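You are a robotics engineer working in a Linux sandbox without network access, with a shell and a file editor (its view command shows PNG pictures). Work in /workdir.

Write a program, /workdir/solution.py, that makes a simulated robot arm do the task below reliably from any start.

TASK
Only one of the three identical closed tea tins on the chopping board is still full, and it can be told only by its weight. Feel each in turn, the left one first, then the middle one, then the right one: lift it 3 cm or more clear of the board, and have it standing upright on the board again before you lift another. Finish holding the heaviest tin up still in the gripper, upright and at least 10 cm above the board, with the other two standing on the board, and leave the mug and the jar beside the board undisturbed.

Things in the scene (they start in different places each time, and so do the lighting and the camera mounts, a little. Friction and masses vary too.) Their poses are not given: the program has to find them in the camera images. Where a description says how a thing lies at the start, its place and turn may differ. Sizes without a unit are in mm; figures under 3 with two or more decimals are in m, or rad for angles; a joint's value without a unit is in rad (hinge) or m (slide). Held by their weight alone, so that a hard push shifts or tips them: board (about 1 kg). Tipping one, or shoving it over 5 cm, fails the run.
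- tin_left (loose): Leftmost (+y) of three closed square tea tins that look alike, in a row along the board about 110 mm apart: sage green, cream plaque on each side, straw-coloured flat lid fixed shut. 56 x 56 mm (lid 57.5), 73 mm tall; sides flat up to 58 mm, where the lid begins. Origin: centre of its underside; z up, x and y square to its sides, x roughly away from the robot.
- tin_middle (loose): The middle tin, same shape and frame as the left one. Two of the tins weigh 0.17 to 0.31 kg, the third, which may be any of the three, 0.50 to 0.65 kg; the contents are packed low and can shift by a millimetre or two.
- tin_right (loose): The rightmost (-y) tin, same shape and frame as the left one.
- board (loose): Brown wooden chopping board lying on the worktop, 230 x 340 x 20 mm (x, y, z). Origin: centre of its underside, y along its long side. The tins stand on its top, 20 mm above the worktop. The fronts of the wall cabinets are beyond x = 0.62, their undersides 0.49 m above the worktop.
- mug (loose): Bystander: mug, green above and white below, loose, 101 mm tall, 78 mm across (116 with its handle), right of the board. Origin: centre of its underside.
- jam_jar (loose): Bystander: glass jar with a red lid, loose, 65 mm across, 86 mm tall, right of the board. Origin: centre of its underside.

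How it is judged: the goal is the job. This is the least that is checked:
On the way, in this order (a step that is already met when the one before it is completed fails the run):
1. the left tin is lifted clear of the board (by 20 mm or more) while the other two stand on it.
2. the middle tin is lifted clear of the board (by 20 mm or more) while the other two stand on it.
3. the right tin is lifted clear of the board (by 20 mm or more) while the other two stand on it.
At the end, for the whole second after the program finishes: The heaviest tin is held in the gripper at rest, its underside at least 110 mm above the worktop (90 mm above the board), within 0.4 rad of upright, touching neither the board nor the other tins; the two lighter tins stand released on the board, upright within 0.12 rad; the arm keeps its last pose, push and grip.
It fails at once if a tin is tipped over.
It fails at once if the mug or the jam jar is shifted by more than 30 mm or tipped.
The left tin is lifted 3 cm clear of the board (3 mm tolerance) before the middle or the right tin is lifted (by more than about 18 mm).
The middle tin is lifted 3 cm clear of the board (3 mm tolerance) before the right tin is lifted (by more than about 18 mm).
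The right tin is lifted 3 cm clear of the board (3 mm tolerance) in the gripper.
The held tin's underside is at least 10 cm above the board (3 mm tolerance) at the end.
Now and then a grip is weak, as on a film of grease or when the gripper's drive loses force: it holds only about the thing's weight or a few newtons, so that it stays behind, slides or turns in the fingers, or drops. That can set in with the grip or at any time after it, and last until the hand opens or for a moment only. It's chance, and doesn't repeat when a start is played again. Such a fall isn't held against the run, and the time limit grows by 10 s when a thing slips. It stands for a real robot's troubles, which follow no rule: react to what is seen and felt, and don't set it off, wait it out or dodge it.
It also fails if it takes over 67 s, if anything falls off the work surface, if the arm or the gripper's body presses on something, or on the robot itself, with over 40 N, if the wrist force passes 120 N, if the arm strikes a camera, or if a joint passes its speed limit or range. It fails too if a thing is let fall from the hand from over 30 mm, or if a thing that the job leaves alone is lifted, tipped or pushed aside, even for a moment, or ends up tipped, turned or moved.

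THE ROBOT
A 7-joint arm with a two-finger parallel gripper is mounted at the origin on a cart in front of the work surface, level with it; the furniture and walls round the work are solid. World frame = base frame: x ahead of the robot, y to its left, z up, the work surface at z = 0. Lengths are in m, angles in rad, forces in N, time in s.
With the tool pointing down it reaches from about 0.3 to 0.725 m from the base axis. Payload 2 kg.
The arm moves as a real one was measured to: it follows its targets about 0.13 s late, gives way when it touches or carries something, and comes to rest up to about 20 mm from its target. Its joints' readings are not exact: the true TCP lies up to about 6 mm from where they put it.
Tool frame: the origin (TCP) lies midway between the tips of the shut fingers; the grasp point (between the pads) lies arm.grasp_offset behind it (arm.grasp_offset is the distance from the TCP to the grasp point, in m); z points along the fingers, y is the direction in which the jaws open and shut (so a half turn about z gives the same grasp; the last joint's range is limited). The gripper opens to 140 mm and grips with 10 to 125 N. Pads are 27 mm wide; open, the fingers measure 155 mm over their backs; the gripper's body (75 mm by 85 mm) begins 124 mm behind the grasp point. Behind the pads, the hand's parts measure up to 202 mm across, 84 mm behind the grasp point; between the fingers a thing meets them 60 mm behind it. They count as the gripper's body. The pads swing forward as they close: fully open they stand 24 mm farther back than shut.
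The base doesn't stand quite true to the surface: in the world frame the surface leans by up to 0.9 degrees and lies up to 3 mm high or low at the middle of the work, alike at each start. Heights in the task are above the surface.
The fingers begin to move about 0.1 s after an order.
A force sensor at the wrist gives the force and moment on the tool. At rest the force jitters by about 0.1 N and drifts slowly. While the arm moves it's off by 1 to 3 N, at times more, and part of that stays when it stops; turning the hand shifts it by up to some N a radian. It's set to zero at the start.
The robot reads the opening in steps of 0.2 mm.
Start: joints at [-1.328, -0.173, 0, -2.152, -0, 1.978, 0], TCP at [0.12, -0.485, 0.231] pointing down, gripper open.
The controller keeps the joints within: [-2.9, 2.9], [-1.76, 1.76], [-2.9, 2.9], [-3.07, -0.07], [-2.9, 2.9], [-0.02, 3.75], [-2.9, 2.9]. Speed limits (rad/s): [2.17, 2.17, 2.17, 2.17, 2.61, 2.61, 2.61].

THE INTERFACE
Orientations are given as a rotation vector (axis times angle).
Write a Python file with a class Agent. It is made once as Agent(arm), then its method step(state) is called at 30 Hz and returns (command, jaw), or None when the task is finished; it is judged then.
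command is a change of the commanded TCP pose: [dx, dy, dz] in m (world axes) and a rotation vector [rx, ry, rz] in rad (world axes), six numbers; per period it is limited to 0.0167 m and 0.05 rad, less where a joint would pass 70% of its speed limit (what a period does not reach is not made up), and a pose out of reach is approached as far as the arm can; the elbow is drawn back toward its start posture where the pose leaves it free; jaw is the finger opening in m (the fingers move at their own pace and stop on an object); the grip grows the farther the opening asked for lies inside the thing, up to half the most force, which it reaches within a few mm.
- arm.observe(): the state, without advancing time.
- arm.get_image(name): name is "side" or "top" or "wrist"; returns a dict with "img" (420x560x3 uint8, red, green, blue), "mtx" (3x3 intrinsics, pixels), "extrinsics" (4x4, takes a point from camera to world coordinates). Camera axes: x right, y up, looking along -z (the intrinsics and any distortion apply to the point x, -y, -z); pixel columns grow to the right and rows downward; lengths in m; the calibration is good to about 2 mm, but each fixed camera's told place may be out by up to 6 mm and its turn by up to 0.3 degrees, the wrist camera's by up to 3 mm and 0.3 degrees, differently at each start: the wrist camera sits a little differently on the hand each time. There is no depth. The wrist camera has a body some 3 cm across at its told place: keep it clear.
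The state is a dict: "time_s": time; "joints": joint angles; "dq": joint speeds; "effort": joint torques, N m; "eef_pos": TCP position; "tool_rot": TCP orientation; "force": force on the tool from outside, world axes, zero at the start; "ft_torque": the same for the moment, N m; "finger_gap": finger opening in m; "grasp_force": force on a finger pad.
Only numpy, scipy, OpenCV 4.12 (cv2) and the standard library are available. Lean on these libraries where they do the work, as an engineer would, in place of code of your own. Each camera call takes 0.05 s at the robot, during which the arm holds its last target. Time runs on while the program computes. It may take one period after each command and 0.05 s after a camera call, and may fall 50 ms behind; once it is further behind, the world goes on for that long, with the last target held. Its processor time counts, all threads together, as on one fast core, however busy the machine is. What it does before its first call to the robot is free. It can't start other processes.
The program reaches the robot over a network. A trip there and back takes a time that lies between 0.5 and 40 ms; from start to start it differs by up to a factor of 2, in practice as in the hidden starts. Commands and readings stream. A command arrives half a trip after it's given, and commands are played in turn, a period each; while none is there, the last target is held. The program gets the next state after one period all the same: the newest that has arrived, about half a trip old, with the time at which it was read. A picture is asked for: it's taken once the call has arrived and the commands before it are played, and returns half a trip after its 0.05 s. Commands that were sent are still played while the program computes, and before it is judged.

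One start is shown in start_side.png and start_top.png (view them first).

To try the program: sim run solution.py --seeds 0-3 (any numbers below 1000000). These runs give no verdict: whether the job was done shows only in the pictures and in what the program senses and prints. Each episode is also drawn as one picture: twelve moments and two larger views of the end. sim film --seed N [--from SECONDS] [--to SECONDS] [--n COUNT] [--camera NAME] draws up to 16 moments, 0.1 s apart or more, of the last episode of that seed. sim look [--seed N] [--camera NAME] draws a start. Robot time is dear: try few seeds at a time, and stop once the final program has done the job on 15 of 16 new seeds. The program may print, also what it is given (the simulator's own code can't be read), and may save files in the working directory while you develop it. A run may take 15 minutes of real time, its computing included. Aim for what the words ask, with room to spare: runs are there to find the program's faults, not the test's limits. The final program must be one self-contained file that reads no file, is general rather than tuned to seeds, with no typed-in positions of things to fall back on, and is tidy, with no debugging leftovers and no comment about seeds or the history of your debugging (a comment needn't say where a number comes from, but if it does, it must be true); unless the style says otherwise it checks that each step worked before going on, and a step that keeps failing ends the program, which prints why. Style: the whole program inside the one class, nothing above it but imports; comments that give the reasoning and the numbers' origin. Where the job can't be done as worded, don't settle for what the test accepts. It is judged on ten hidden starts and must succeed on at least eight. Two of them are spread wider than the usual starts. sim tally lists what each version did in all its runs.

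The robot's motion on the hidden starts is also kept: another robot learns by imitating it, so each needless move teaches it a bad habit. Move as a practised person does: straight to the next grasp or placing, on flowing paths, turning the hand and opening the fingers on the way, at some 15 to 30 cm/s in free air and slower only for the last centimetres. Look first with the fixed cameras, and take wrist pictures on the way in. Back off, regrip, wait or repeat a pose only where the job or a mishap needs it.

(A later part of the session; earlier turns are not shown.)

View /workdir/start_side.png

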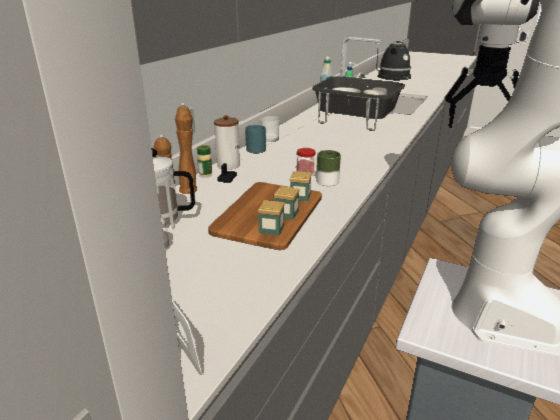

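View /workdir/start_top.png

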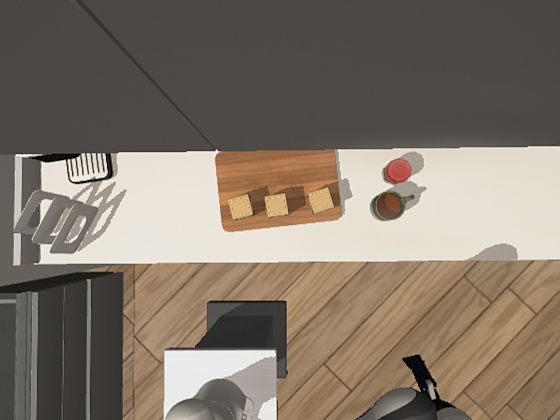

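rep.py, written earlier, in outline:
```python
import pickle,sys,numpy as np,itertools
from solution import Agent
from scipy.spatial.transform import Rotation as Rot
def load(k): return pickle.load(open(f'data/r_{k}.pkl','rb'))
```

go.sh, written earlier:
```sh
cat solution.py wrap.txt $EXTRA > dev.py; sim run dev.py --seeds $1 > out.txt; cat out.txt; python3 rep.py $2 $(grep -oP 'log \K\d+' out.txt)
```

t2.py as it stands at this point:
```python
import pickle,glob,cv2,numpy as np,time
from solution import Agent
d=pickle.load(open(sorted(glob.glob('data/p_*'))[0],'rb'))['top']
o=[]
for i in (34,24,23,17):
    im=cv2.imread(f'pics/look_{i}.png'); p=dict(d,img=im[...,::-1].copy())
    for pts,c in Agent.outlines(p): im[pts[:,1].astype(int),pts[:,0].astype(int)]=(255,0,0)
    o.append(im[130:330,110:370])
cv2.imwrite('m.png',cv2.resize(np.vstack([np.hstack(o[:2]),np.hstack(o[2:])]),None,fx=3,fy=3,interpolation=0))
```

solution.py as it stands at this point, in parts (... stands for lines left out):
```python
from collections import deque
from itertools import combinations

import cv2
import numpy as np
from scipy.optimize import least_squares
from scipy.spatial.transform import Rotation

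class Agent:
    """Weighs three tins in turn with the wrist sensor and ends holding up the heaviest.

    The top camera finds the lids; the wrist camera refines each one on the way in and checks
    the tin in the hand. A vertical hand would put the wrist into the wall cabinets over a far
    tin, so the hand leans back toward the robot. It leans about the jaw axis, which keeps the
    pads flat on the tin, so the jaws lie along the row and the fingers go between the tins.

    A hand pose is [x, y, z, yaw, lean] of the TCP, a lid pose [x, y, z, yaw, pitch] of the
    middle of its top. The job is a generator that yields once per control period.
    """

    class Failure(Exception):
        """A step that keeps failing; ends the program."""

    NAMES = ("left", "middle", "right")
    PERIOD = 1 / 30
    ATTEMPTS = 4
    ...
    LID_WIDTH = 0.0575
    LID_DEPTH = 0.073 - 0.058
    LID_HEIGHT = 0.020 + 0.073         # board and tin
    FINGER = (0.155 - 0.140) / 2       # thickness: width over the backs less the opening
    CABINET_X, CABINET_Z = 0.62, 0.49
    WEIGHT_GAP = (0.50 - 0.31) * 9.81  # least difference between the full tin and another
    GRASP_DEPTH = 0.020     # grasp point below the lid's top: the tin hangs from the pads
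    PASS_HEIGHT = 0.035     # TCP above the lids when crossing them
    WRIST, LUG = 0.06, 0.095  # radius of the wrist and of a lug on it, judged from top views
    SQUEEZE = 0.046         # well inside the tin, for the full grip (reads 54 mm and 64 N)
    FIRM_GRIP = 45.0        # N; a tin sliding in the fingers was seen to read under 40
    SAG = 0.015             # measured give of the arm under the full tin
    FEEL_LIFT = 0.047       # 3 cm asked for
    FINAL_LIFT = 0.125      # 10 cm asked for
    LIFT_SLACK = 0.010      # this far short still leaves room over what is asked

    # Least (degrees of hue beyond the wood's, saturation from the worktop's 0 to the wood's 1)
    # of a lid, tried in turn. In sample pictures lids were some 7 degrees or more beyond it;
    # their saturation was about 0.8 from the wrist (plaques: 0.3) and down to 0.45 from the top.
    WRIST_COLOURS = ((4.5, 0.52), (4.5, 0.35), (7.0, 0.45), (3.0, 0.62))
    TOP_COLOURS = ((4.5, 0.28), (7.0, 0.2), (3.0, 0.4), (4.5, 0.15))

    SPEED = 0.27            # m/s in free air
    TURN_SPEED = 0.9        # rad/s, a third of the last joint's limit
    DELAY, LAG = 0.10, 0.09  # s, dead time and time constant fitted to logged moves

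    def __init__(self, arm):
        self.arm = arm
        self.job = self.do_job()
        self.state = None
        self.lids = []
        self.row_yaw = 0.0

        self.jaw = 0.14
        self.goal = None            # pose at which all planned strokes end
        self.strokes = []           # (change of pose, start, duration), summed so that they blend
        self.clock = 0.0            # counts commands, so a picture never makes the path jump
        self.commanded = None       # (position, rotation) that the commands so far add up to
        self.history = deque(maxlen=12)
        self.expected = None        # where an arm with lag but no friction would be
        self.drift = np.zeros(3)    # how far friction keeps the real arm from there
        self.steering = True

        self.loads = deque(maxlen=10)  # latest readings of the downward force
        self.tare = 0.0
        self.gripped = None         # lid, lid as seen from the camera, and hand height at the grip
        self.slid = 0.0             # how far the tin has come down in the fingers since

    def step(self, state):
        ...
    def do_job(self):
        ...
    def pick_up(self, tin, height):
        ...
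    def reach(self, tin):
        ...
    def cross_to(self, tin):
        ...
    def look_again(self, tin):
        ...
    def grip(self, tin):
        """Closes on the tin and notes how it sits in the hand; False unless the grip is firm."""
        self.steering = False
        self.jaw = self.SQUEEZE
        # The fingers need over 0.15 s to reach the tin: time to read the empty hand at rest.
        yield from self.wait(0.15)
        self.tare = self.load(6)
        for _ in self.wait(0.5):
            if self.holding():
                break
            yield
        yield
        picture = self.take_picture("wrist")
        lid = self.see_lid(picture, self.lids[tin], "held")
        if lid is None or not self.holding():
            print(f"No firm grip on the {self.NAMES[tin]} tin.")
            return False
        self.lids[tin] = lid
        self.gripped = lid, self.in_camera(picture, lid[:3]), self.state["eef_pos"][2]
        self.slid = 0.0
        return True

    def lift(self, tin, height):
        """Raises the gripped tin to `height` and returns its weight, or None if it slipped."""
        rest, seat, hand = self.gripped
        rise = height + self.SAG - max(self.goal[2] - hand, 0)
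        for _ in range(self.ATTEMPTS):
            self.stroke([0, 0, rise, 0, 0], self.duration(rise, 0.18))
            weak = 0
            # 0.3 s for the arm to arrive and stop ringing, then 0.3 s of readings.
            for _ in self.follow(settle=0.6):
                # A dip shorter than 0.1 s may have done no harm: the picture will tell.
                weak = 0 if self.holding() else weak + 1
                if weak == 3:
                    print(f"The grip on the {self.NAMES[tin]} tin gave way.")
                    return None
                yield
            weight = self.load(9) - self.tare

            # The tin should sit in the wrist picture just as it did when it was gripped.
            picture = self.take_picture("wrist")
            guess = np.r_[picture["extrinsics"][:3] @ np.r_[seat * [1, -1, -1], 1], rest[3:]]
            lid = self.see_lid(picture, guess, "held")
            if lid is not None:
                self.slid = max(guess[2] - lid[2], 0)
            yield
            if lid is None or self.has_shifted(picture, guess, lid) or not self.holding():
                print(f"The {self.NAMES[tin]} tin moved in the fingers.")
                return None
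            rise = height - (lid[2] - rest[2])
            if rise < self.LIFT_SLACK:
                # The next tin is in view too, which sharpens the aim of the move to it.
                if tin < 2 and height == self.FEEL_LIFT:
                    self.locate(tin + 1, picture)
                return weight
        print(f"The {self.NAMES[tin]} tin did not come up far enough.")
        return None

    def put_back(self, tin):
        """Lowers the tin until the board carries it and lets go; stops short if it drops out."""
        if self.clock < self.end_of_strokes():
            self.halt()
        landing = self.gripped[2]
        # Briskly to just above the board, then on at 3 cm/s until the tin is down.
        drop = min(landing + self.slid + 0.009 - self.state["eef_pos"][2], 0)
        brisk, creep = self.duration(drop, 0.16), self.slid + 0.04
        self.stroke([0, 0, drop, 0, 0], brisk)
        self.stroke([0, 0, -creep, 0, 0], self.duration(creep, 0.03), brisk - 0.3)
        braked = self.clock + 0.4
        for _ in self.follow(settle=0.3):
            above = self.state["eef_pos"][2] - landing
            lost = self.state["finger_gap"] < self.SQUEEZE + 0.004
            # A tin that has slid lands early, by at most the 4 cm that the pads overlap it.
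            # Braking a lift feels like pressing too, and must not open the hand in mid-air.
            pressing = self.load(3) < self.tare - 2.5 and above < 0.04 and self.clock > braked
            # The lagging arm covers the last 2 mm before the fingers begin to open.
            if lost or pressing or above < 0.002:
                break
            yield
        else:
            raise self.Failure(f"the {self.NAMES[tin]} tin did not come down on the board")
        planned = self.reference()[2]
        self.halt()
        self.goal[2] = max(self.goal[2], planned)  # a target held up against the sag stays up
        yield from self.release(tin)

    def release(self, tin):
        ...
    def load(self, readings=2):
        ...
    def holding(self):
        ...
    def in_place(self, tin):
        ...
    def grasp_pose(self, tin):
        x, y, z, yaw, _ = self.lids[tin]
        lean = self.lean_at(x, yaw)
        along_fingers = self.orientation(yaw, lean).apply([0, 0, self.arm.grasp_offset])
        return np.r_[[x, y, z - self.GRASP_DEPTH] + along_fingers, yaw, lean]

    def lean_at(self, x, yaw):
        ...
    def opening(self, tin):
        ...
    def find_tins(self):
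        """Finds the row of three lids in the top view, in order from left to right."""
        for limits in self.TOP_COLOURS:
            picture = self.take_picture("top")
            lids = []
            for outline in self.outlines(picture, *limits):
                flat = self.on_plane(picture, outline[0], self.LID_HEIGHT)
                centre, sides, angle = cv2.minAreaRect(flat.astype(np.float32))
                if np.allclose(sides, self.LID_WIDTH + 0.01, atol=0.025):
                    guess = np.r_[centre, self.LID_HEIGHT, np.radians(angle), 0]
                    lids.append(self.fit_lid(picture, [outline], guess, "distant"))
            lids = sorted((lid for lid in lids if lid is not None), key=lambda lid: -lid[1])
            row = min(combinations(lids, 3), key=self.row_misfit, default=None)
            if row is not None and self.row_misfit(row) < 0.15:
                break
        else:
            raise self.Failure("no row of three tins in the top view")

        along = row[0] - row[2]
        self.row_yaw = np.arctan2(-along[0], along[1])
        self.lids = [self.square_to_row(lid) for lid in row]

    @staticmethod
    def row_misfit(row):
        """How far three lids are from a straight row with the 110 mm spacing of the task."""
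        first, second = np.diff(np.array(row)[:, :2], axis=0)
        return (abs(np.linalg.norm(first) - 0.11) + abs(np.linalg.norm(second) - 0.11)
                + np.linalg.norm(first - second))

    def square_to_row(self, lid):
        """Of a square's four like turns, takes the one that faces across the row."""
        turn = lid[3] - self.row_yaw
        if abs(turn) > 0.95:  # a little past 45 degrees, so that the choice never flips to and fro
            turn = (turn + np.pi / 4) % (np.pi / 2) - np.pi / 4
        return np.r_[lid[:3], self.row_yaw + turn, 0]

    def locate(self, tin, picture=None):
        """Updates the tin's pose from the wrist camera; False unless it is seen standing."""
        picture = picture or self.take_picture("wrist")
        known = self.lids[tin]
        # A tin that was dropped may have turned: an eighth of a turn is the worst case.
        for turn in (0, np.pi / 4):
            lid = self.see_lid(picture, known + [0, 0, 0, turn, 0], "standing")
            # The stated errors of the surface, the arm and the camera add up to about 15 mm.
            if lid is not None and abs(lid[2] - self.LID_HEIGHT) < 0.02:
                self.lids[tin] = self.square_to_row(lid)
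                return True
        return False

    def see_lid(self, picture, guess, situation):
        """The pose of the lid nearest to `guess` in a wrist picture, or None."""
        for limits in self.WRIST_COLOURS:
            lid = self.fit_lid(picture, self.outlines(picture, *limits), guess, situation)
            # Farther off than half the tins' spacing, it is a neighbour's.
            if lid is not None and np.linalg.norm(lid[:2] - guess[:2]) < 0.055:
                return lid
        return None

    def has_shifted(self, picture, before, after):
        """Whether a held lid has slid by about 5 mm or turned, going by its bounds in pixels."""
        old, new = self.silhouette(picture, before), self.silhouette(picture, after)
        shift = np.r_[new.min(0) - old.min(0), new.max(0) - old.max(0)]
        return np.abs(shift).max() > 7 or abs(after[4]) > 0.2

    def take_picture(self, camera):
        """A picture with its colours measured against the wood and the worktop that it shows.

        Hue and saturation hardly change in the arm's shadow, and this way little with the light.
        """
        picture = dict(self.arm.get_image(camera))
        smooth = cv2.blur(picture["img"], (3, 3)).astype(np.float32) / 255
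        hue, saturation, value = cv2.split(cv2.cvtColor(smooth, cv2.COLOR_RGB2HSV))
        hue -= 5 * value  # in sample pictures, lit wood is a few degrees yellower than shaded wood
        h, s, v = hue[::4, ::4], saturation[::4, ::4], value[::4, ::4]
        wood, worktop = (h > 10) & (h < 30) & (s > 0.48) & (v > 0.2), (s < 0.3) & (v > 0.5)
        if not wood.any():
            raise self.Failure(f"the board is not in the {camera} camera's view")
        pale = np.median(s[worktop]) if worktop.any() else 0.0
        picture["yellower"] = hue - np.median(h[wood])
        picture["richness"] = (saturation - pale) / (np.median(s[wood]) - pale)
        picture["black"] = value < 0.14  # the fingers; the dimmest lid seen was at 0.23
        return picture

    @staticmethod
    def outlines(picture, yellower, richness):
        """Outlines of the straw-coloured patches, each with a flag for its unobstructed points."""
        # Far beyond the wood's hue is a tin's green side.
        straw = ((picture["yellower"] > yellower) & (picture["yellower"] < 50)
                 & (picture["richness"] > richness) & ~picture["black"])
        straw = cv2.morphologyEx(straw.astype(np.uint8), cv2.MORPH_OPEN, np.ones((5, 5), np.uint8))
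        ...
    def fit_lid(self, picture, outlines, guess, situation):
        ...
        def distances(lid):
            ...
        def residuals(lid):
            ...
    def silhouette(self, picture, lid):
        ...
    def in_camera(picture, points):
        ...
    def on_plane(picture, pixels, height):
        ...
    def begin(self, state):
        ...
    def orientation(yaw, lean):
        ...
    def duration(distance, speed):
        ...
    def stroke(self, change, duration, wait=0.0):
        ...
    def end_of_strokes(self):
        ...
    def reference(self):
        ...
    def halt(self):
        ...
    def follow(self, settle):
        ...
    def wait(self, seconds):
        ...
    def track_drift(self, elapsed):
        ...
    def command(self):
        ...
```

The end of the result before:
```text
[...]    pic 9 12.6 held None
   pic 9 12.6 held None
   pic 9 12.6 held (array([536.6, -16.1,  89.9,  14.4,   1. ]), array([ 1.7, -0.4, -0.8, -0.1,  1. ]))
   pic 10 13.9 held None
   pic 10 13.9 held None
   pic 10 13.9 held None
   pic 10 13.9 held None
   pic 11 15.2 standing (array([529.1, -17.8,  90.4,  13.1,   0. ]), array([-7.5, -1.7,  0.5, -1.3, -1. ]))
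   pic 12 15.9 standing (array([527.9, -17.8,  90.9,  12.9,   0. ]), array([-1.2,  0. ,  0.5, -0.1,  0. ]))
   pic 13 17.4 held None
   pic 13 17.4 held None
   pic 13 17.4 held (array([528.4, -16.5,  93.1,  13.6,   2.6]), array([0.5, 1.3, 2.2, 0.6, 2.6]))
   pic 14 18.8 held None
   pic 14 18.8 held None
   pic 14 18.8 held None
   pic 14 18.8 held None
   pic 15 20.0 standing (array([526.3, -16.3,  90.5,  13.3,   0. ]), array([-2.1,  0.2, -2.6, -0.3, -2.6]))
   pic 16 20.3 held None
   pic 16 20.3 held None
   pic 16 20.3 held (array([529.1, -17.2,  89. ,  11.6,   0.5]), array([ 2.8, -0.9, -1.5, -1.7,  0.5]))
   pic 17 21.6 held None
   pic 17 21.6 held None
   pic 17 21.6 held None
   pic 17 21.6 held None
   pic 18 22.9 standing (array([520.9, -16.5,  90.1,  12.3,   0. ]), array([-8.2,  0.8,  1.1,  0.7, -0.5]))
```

```bash
cd /workdir; cat > c3.py <<'E'
import cv2
from rep import *
o=[]
for a in sys.argv[1:]:
    k,i=a.split(':');log,ims,fits=load(k);A=Agent(type('X',(),dict(get_image=lambda s,n:ims[int(i)]))());p=A.take_picture('wrist')
    c=lambda x:cv2.applyColorMap((np.clip(x,0,1)*255).astype(np.uint8),cv2.COLORMAP_TURBO)
    im=p['img'][...,::-1].copy();i2=im.copy()
    for pts,_ in A.outlines(p,*A.WRIST_COLOURS[0]): i2[pts[:,1].astype(int),pts[:,0].astype(int)]=(255,0,0)
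    o.append(np.hstack([x[150:350,180:400] for x in(im,i2,c((p['yellower']+5)/25),c(p['richness']/1.2))]))
    for n,(x,y) in dict(a=(290,240),b=(290,270),c=(290,300),board=(290,165),fl=(238,262),fr=(352,262)).items(): print(n,p['img'][y,x],'%.1f %.2f'%(p['yellower'][y,x],p['richness'][y,x]),end=' | ')
    print()
cv2.imwrite('m.png',cv2.resize(np.vstack(o),None,fx=2,fy=2))
E
python3 c3.py 1324556672:2 1324556672:6 1333818691:6 1333818691:7
```

View /workdir/m.png

```text
a [194 149  74] 8.8 0.89 | b [209 160  80] 8.1 0.88 | c [215 168  84] 8.6 0.88 | board [131  83  41] -1.0 1.03 | fl [49 33 20] 4.1 0.87 | fr [101  80  59] 1.6 0.52 | 
a [195 149  78] 7.8 0.90 | b [218 171  89] 8.6 0.87 | c [237 195 103] 11.5 0.84 | board [135  87  54] -1.8 0.92 | fl [44 34 20] 2.9 0.88 | fr [72 50 23] 3.5 0.96 | 
a [175 130  60] 8.5 0.87 | b [216 179  76] 12.4 0.84 | c [238 212  97] 18.4 0.76 | board [143  80  31] -0.6 0.99 | fl [52 30 15] 3.4 0.94 | fr [36 24 12] 10.5 0.86 | 
a [161 118  55] 7.8 0.86 | b [215 178  81] 14.1 0.81 | c [228 196  93] 17.0 0.75 | board [114  66  28] -0.2 1.00 | fl [46 32 17] 5.5 0.85 | fr [38 29 19] 8.6 0.80 |
```

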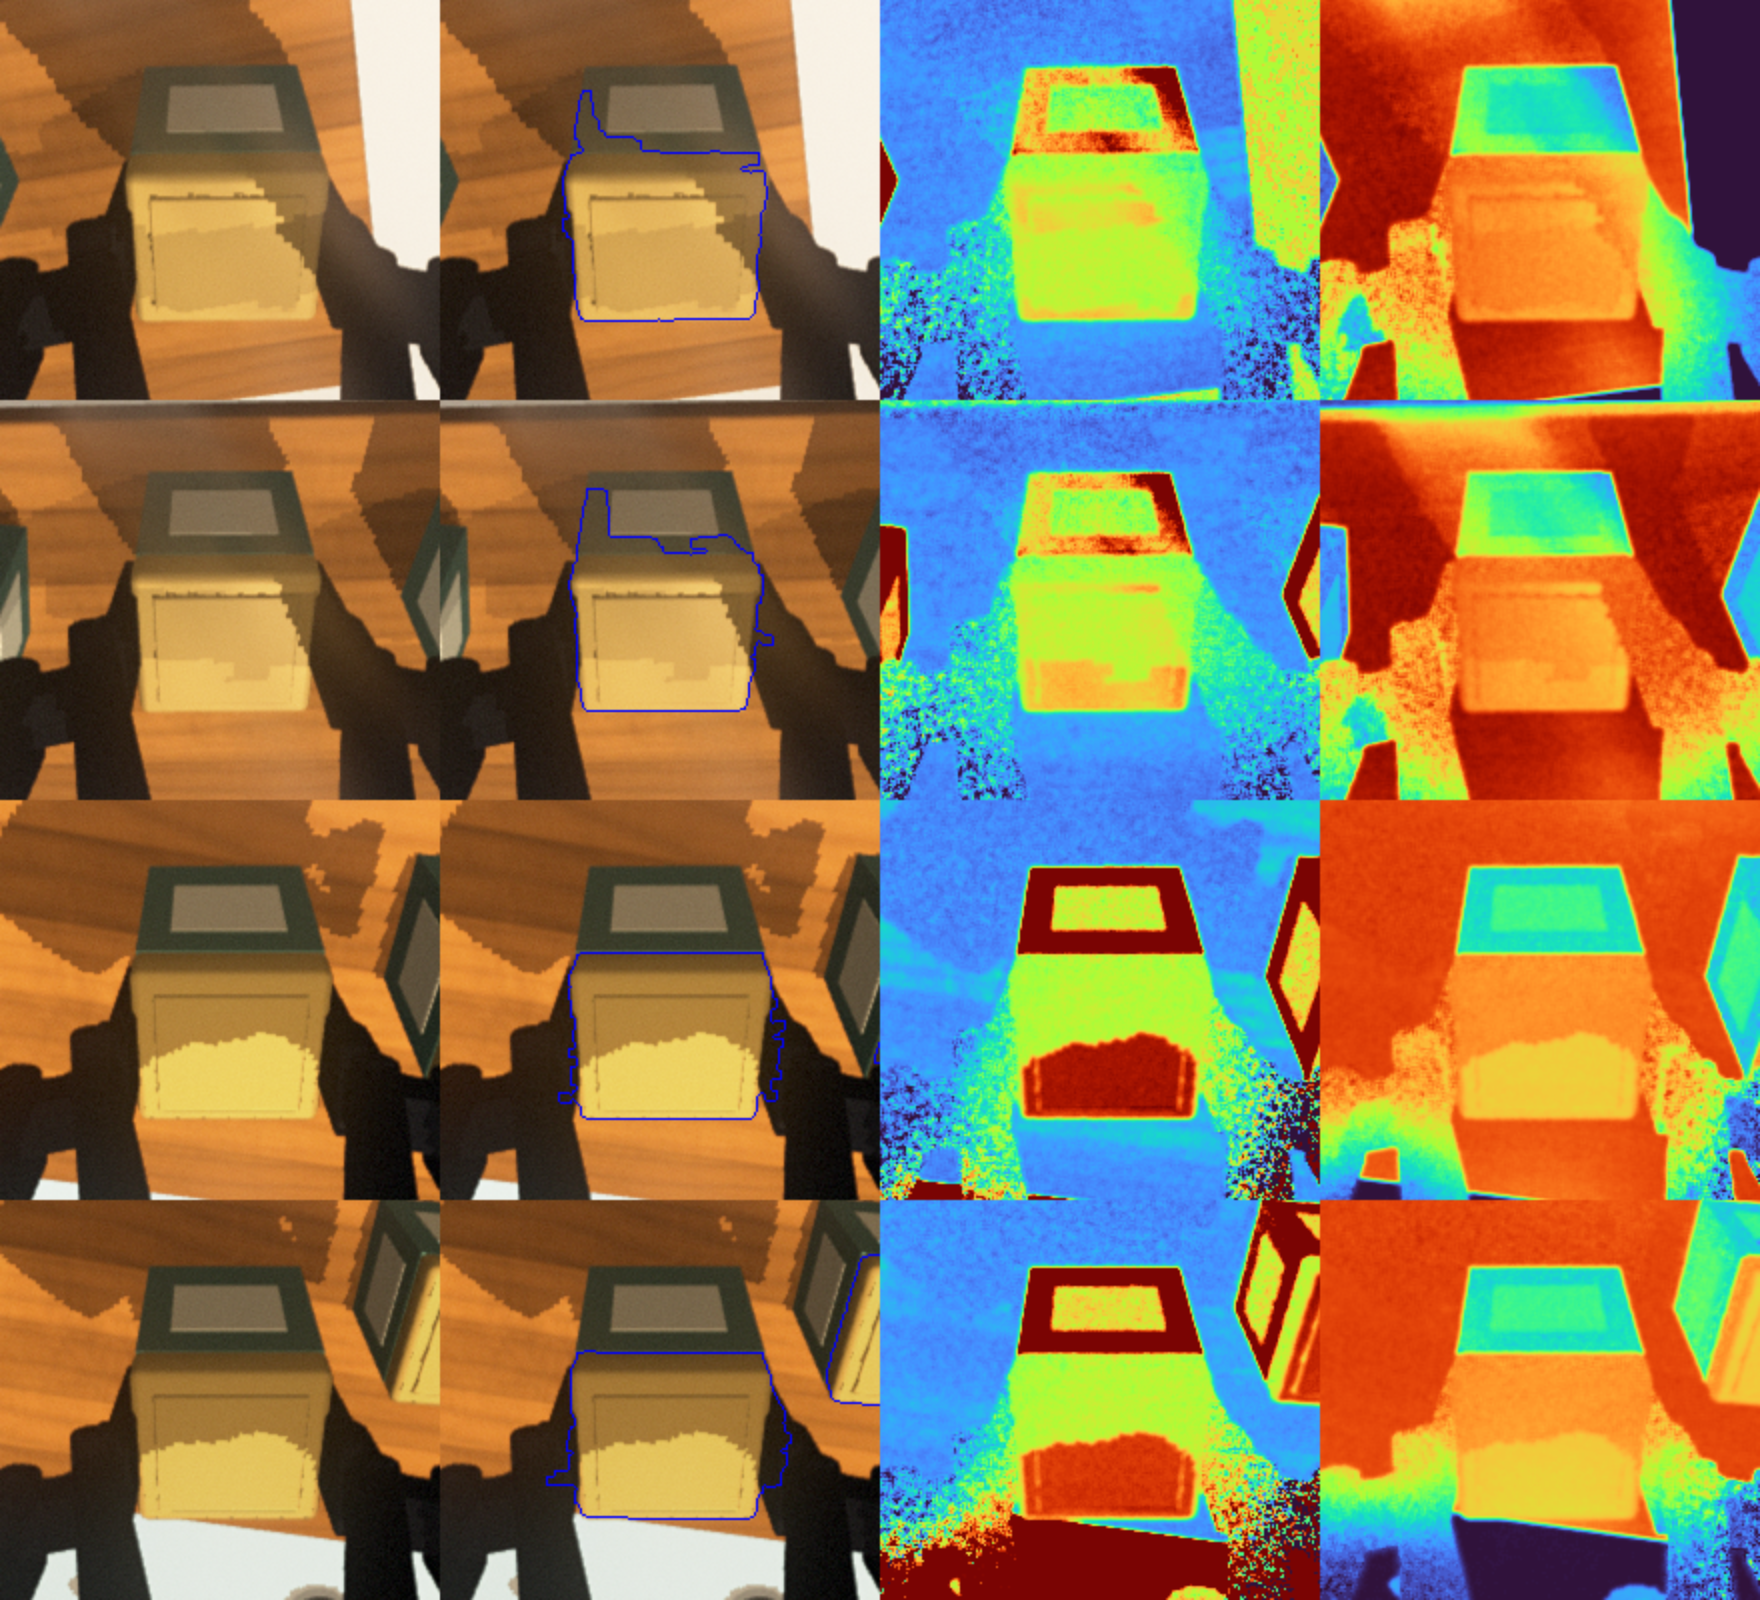

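```bash
cd /workdir; cp solution.py old.py; python3 - <<'E'
s=open('/workdir/solution.py').read()
def rep(a,b):
    global s
    assert s.count(a)==1,a
    s=s.replace(a,b)
def between(a,b,new):
    global s
    i=s.index(a); j=s.index(b,i); s=s[:i]+new+s[j:]
rep("a lid pose [x, y, z, yaw, pitch] of the\n    middle of its top.","a lid pose [x, y, z, yaw] of the middle\n    of its top.")
between("    # Least (degrees","    SPEED = 0.27",'''    # Least (degrees of hue beyond the wood's, saturation from the worktop's 0 to the wood's 1,
    # brightness) of a lid, tried in turn. In sample pictures lids were some 7 degrees or more
    # beyond the wood, with a saturation of about 0.8 from the wrist and down to 0.45 from the
    # top. Haze on the lens tinted green sides up to 0.6 and lit the fingers up to 0.3.
    WRIST_COLOURS = ((4.5, 0.55, 0.14), (4.5, 0.68, 0.26), (3.0, 0.75, 0.34), (6.5, 0.45, 0.2),
                     (3.0, 0.62, 0.14), (4.5, 0.35, 0.14))
    TOP_COLOURS = ((4.5, 0.28, 0.14), (4.5, 0.35, 0.5), (7.0, 0.2, 0.14), (3.0, 0.45, 0.3))

''')
between("        self.gripped = None ","        self.slid = 0.0  ",'''        self.grip_height = 0.0      # of the hand, when it closed on the tin
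        self.seat = None            # the lid's rim then: column, row, rows per metre of sliding
''')
between("        picture = self.take_picture(\"wrist\")\n        lid = self.see_lid(picture, self.lids[tin], \"held\")","    def put_back",'''        if not self.holding():
            print(f"No firm grip on the {self.NAMES[tin]} tin.")
            return False
        picture = self.take_picture("wrist")
        turn = Rotation.from_euler("z", self.lids[tin][3])
        rim = self.lids[tin][:3] + turn.apply([-self.LID_WIDTH / 2, 0, -self.LID_DEPTH])
        (column, row), (_, lower) = self.project(picture, np.array([rim, rim - [0, 0, 0.01]]))
        self.seat = column, self.rim_row(picture, column, row), (lower - row) / 0.01
        self.grip_height = self.state["eef_pos"][2]
        self.slid = 0.0
        return True

    def lift(self, tin, height):
        """Raises the gripped tin to `height` and returns its weight, or None if it slipped."""
        column, row, scale = self.seat
        rise = height + self.SAG - max(self.goal[2] - self.grip_height, 0)
        for _ in range(self.ATTEMPTS):
            self.stroke([0, 0, rise, 0, 0], self.duration(rise, 0.18))
            weak = 0
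            # 0.3 s for the arm to arrive and stop ringing, then 0.3 s of readings.
            for _ in self.follow(settle=0.6):
                # A dip shorter than 0.1 s may have done no harm: the picture will tell.
                weak = 0 if self.holding() else weak + 1
                if weak == 3:
                    print(f"The grip on the {self.NAMES[tin]} tin gave way.")
                    return None
                yield
            weight = self.load(9) - self.tare

            # The camera rides on the hand, so the rim stays in its row unless the tin has slid
            # or turned (5 mm at the rim is a turn of about 0.17 rad).
            picture = self.take_picture("wrist")
            moved = (self.rim_row(picture, column, row) - row) / scale
            self.slid = max(moved, 0)
            yield
            # The lightest tin weighs 1.7 N; under half of that, it is not hanging in the hand.
            if abs(moved) > 0.005 or weight < 0.8 or not self.holding():
                print(f"The {self.NAMES[tin]} tin moved in the fingers.")
                return None
            rise = height - (self.state["eef_pos"][2] - self.grip_height - self.slid)
            if rise < self.LIFT_SLACK:
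                # The next tin is in view too, which sharpens the aim of the move to it.
                if tin < 2 and height == self.FEEL_LIFT:
                    self.locate(tin + 1, picture)
                return weight
        print(f"The {self.NAMES[tin]} tin did not come up far enough.")
        return None

''')
rep("        landing = self.gripped[2]\n","")
rep("min(landing + self.slid","min(self.grip_height + self.slid")
rep('[2] - landing','[2] - self.grip_height')
rep("x, y, z, yaw, _ = self.lids[tin]","x, y, z, yaw = self.lids[tin]")
rep('''np.radians(angle), 0]
                    lids.append(self.fit_lid(picture, [outline], guess, "distant"))
            lids = sorted((lid for lid in lids if lid is not None), key=lambda lid: -lid[1])
''','''np.radians(angle)]
                    # From afar a lid's size says nothing about its height, and the plaque on
                    # the tin's side can run into its outline: a rough match will do.
                    lid, match = self.fit_lid(picture, outline, guess, height_spread=1e-4)
                    if match > 0.5:
                        lids.append(lid)
            lids.sort(key=lambda lid: -lid[1])
''')
rep("outline[0], self.LID_HEIGHT","outline, self.LID_HEIGHT")
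rep("self.row_yaw + turn, 0]","self.row_yaw + turn]")
between("    def locate","    def take_picture",'''    def locate(self, tin, picture=None):
        """Updates the tin's pose from the wrist camera; False unless it is seen standing."""
        picture = picture or self.take_picture("wrist")
        known = self.lids[tin]
        expected = self.silhouette(picture, known)
        centre, size = expected.mean(0), np.ptp(expected, axis=0).mean()
        best, best_match = None, 0.7
        # A tin that was dropped may have turned: an eighth of a turn is the worst case.
        for turn, limits in product((0, np.pi / 4), self.WRIST_COLOURS):
            if best_match > 0.9 or (turn and best is not None):
                break
            outlines = [outline for outline in self.outlines(picture, *limits)
                        if np.ptp(outline, axis=0).mean() > 0.55 * size]
            if not outlines:
                continue
            outline = min(outlines, key=lambda points: np.linalg.norm(points.mean(0) - centre))
            before, after = self.on_plane(picture, np.array([centre, outline.mean(0)]), known[2])
            guess = known + np.r_[after - before, 0, turn]
            lid, match = self.fit_lid(picture, outline, guess, height_spread=0.005)
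            # Farther off than half the tins' spacing, it is a neighbour's lid. In height, the
            # stated errors of the surface, the arm and the camera add up to about 15 mm.
            if (match > best_match and np.linalg.norm(lid[:2] - known[:2]) < 0.055
                    and abs(lid[2] - self.LID_HEIGHT) < 0.02):
                best, best_match = lid, match
        if best is not None:
            self.lids[tin] = self.square_to_row(best)
        return best is not None

    @staticmethod
    def rim_row(picture, column, row):
        """The row near `row` at which the tin's green side gives way to the straw of its lid.

        It is the sharpest rise of red over blue, which survives both shadow and haze. The search
        stops short of the far end of the green side, about 40 rows away.
        """
        column, row = round(column), round(row)
        strip = picture["img"][row - 30:row + 30, column - 20:column + 20]
        red, _, blue = strip.mean(axis=1).T
        warmth = (red - blue) / (red + blue + 1)
        return row - 28 + np.argmax(warmth[4:] - warmth[:-4])

''')
rep("from itertools import combinations","from itertools import combinations, product")
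between('        picture["black"] = value',"    @staticmethod\n    def on_plane",'''        picture["brightness"] = value
        return picture

    @staticmethod
    def outlines(picture, yellower, richness, brightness):
        """Outlines, in pixels, of the straw-coloured patches."""
        # Far beyond the wood's hue is a tin's green side.
        straw = ((picture["yellower"] > yellower) & (picture["yellower"] < 50)
                 & (picture["richness"] > richness) & (picture["brightness"] > brightness))
        straw = cv2.morphologyEx(straw.astype(np.uint8), cv2.MORPH_OPEN, np.ones((5, 5), np.uint8))
        contours = cv2.findContours(straw, cv2.RETR_EXTERNAL, cv2.CHAIN_APPROX_NONE)[0]
        return [contour[:, 0].astype(float) for contour in contours if len(contour) > 45]

    def fit_lid(self, picture, outline, guess, height_spread):
        """Fits a lid's silhouette to the outline; returns its pose and the share that matches."""
        stride = 1 + len(outline) // 100
        points = outline[::stride]

        def distances(lid):
            corners = self.silhouette(picture, lid)
            edges = np.roll(corners, -1, axis=0) - corners
            normals = edges[:, ::-1] * [1, -1] / np.linalg.norm(edges, axis=1, keepdims=True)
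            # A contour runs through the outermost pixels kept, about one inside the true edge.
            return (points @ normals.T - (normals * corners).sum(1)).max(1) + 1.0

        def residuals(lid):
            return np.r_[distances(lid), (lid[2] - guess[2]) / height_spread]

        # The second pass all but ignores the stretches where a finger cuts into the outline.
        lid = guess
        for loss in ("soft_l1", "cauchy"):
            lid = least_squares(residuals, lid, loss=loss, x_scale=[1, 1, 1, 20],
                                ftol=1e-2, max_nfev=8).x
        corners = self.silhouette(picture, lid)
        perimeter = np.abs(np.roll(corners, -1, axis=0) - corners).max(1).sum()
        return lid, stride * np.sum(np.abs(distances(lid)) < 2.0) / perimeter

    def silhouette(self, picture, lid):
        """Corners, in pixels, of the outline of a lid at the given pose."""
        half = self.LID_WIDTH / 2
        box = list(product((-half, half), (-half, half), (0, -self.LID_DEPTH)))
        pixels = self.project(picture, Rotation.from_rotvec([0, 0, lid[3]]).apply(box) + lid[:3])
        return pixels[cv2.convexHull(pixels.astype(np.float32), returnPoints=False)[:, 0]]

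    @staticmethod
    def project(picture, points):
        """Pixels of world points; the camera looks along its -z with y up."""
        pose = picture["extrinsics"]
        seen = (points - pose[:3, 3]) @ pose[:3, :3] * [1, -1, -1] @ picture["mtx"].T
        return seen[:, :2] / seen[:, 2:]

''')
open('/workdir/solution.py','w').write(s)
E
cat > stress.py <<'E'
from rep import *
import glob,cv2,time,old
rng=np.random.default_rng(0)
def haze(im,k):
    if not k: return im
    L=(im/255.).astype(np.float32)**2.2
    B=cv2.resize(cv2.GaussianBlur(cv2.resize(L,None,fx=.25,fy=.25,interpolation=cv2.INTER_AREA),(0,0),7),(560,420))
    return (((1-k)*L+k*B)**(1/2.2)*255+rng.normal(0,1,im.shape)).clip(0,255).astype(np.uint8)
def mk(C,p): return C(type('X',(),dict(get_image=lambda s,n:p))())
if __name__=='__main__':
  for k in (0,.1,.2):
    n=0;bad=[];err=[];cpu=[];mv=[];obad=0
    for f in sorted(glob.glob('data/r_*')):
        key=f[7:-4];log,ims,fits=load(key);seen={};seat=None
        for i,g,sit,r,c in fits:
            if sit!='distant' and ((i,sit) not in seen or r is not None): seen[i,sit]=(seen.get((i,sit),(g,))[0],r)
        for (i,sit),(g,r) in seen.items():
            p=dict(ims[i],img=haze(ims[i]['img'],k));A=mk(Agent,p)
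            if sit=='standing':
                A.lids=[g[:4].copy()];A.row_yaw=g[3];t=time.process_time();ok=A.locate(0);cpu.append(time.process_time()-t);n+=1
                if not ok: bad.append((key[:5],i))
                elif r is not None:
                    e=Rot.from_euler('z',-r[3]).apply(A.lids[0][:3]-r[:3]);err.append(np.r_[abs(e)*1e3,abs(A.lids[0][3]-r[3])*57])
            elif g[2]<.11:
                rim=g[:3]+Rot.from_euler('z',g[3]).apply([-.02875,0,-.015]);(c,row),(_,lo)=A.project(p,np.array([rim,rim-[0,0,.01]]));seat=c,A.rim_row(p,c,row),(lo-row)/.01;mv.append((0,seat[1]-row))
            else: mv.append((1,(A.rim_row(p,*seat[:2])-seat[1])/seat[2]*1e3))
    mv=np.array(mv)
    print('haze',k,n,'bad',len(bad),bad[:12]);print(' err95',np.percentile(err,95,axis=0),'max',np.max(err,0),'cpu',np.percentile(cpu,[50,90,100])*1e3)
    print(' seat px',np.sort(mv[mv[:,0]==0,1])[[0,1,-2,-1]],'moved',np.sort(mv[mv[:,0]==1,1])[[0,1,2,-6,-5,-4,-3,-2,-1]],seat)
  d=pickle.load(open(sorted(glob.glob('data/p_*'))[0],'rb'))['top']
  for k in (0,.1,.2,.3):
    bad=[]
    for i in range(4,44):
        A=mk(Agent,dict(d,img=haze(cv2.imread(f'pics/look_{i}.png')[...,::-1].copy(),k)))
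        try:A.find_tins()
        except A.Failure: bad.append(i)
    print('top',k,bad)
E
OMP_NUM_THREADS=1 python3 stress.py
```

```text
haze 0 219 bad 0 []
 err95 [2.2 0.8 3.  0.7] max [4.5 3.2 6.5 2.5] cpu [ 18.7  46.2 102.7]
 seat px [2.4 2.4 8.  8.3] moved [-21.9 -20.6  -1.2   1.2   1.2   1.2   1.2   1.2   3.4] (np.float64(292.52110286608877), np.int64(227), np.float64(-882.638464751588))
haze 0.1 219 bad 0 []
 err95 [2.6 2.  4.  0.7] max [6.4 5.7 8.1 5.7] cpu [ 17.4  58.4 122.3]
 seat px [2.4 2.6 8.  8.3] moved [-21.9 -19.5  -1.2   1.2   1.2   1.2   1.2   1.2   3.4] (np.float64(292.52110286608877), np.int64(227), np.float64(-882.638464751588))
haze 0.2 219 bad 8 [('13245', 11), ('20140', 1), ('20140', 7), ('20140', 9), ('31706', 24), ('47641', 1), ('48606', 1), ('51866', 7)]
 err95 [3.3 2.2 4.8 1.3] max [7.2 5.6 8.3 5.4] cpu [ 21.   63.7 175.5]
 seat px [2.1 2.4 8.  8.3] moved [-21.9 -19.5  -1.2  -0.    0.9   1.2   1.2   1.2   3.4] (np.float64(292.52110286608877), np.int64(227), np.float64(-882.638464751588))
top 0 []
top 0.1 []
top 0.2 []
top 0.3 [15, 33, 35, 38]
```

```bash
cd /workdir; python3 - <<'E'
s=open('/workdir/solution.py').read()
a='''        for turn, limits in product((0, np.pi / 4), self.WRIST_COLOURS):
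            if best_match > 0.9 or (turn and best is not None):
                break
'''
assert a in s
s=s.replace(a,'''        for tries, (turn, limits) in enumerate(product((0, np.pi / 4), self.WRIST_COLOURS)):
            # The arm waits meanwhile, so the match that ends the search drops with each try.
            if best is not None and best_match > 0.95 - 0.06 * tries:
                break
''')
open('/workdir/solution.py','w').write(s)
w=open('/workdir/wrap.txt').read()
i=w.index("    def fit_lid");j=w.index("    def where")
w=w[:i]+'''    def locate(s,tin,picture=None):
        g=s.lids[tin].copy(); t=time.process_time(); r=super().locate(tin,picture); s.fits.append((len(s.ims)-1,g,'standing',s.lids[tin].copy() if r else None,time.process_time()-t)); return r
'''+w[j:]
open('/workdir/wrap.txt','w').write(w)
E
OMP_NUM_THREADS=1 python3 stress.py | head -6; bash go.sh 301-302 | grep -v -E "drawn|tare|release"; EXTRA=inj.txt bash go.sh 302 | grep -v -E "^ +[0-9.]+ |drawn"
```

```bash
cd /workdir; cp $(ls -t pics/film_*_310.png | head -1) m.png
```

View /workdir/m.png

```text
haze 0 219 bad 0 []
 err95 [2.2 0.7 3.3 0.7] max [4.5 3.2 6.5 2.5] cpu [17.2 27.3 59.4]
 seat px [2.4 2.4 8.  8.3] moved [-21.9 -20.6  -1.2   1.2   1.2   1.2   1.2   1.2   3.4] (np.float64(292.52110286608877), np.int64(227), np.float64(-882.638464751588))
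haze 0.1 219 bad 0 []
 err95 [2.4 1.9 3.6 0.7] max [6.1 5.7 7.1 5.7] cpu [ 17.1  33.7 120. ]
 seat px [2.4 2.6 8.  8.3] moved [-21.9 -19.5  -1.2   1.2   1.2   1.2   1.2   1.2   3.4] (np.float64(292.52110286608877), np.int64(227), np.float64(-882.638464751588))
seed 301: ran (23.87 s)
  peaks (forces smoothed over 0.04 s; joint_speed as a share of its limit): {'wrist_N': 8.0, 'joint_speed': 0.53}
  printed:
    Weights [6.3 2.  2.9] N: holding the left tin.
    log 1542547244
seed 302: ran (23.35 s)
  peaks (forces smoothed over 0.04 s; joint_speed as a share of its limit): {'wrist_N': 7.06, 'joint_speed': 0.43}
  printed:
    Weights [2.5 5.2 1.5] N: holding the middle tin.
    log 1542231288
2 run
== 1542547244 T 22.6 fits failed [] maxcpu 0.047 maxdt 0.09
   2.76 reach      0 entry [ 0.8 -0.3] maxlat 4.4 end [  0.7  -1.3 -21.5]
   4.48 lift       0 w 6.33 rise 46
   7.13 cross_to   1 exit dev [10.7 -0.9]
   8.26 reach      1 entry [-3.   3.4] maxlat 6.3 end [ -4.    2.  -21.7]
   9.82 lift       1 w 1.96 rise 53
  12.50 cross_to   2 exit dev [6.8 8. ]
  13.56 reach      2 entry [-2.5 -1.5] maxlat 2.5 end [ -0.4   2.2 -23. ]
  15.08 lift       2 w 2.89 rise 54
  17.70 cross_to   0 exit dev [ 9.  -1.6]
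  19.16 reach      0 entry [-4.8 -2.4] maxlat 3.8 end [ -3.3  -0.5 -22. ]
  20.68 lift       0 w 6.11 rise 122
   inhand [] z [88 86 88 91 87 89 88 90 88]
== 1542231288 T 22.0 fits failed [] maxcpu 0.034 maxdt 0.10
   2.79 reach      0 entry [ 1.  -1.1] maxlat 1.1 end [  0.6   0.6 -22.2]
   4.39 lift       0 w 2.50 rise 54
   7.04 cross_to   1 exit dev [ 8.7 -2.8]
   8.07 reach      1 entry [-2.2  1.3] maxlat 1.5 end [ -0.7   1.4 -23.3]
   9.59 lift       1 w 5.24 rise 48
  12.22 cross_to   2 exit dev [9.3 0.2]
  13.35 reach      2 entry [-2.9 -1.4] maxlat 1.7 end [ -0.5   1.7 -23.5]
  14.88 lift       2 w 1.45 rise 55
  17.49 cross_to   1 exit dev [ 8.  -2.1]
  18.66 reach      1 entry [-5.4 -0.9] maxlat 1.2 end [ -3.7   0.5 -22.3]
  20.16 lift       1 w 5.11 rise 124
   inhand [] z [91 90 90 91 87 90 90 91 91]
seed 302: ran (35.63 s, 0.05 s of it while the program computed)
  peaks (forces smoothed over 0.04 s; joint_speed as a share of its limit): {'wrist_N': 21.43, 'joint_speed': 0.43}
  printed:
    inject stay
    The left tin moved in the fingers.
    inject aim
    Touched something on the way down to the middle tin.
    inject weight
    inject slide
    The grip on the middle tin gave way.
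    Weights [2.9 5.2 1.9] N: holding the middle tin.
    log 1615439566
1 run
== 1615439566 T 34.3 fits failed [] maxcpu 0.030 maxdt 0.10
Traceback (most recent call last):
  File "/workdir/rep.py", line 29, in <module>
    if k!='-v': rep(k,'-v' in sys.argv)
                ~~~^^^^^^^^^^^^^^^^^^^^
  File "/workdir/rep.py", line 19, in rep
    low=E[E[:,3]<2]; s='exit dev %s'%(low[-1,:2]-low[0,:2])
                                      ~~~^^^^^^^
IndexError: index -1 is out of bounds for axis 0 with size 0
```

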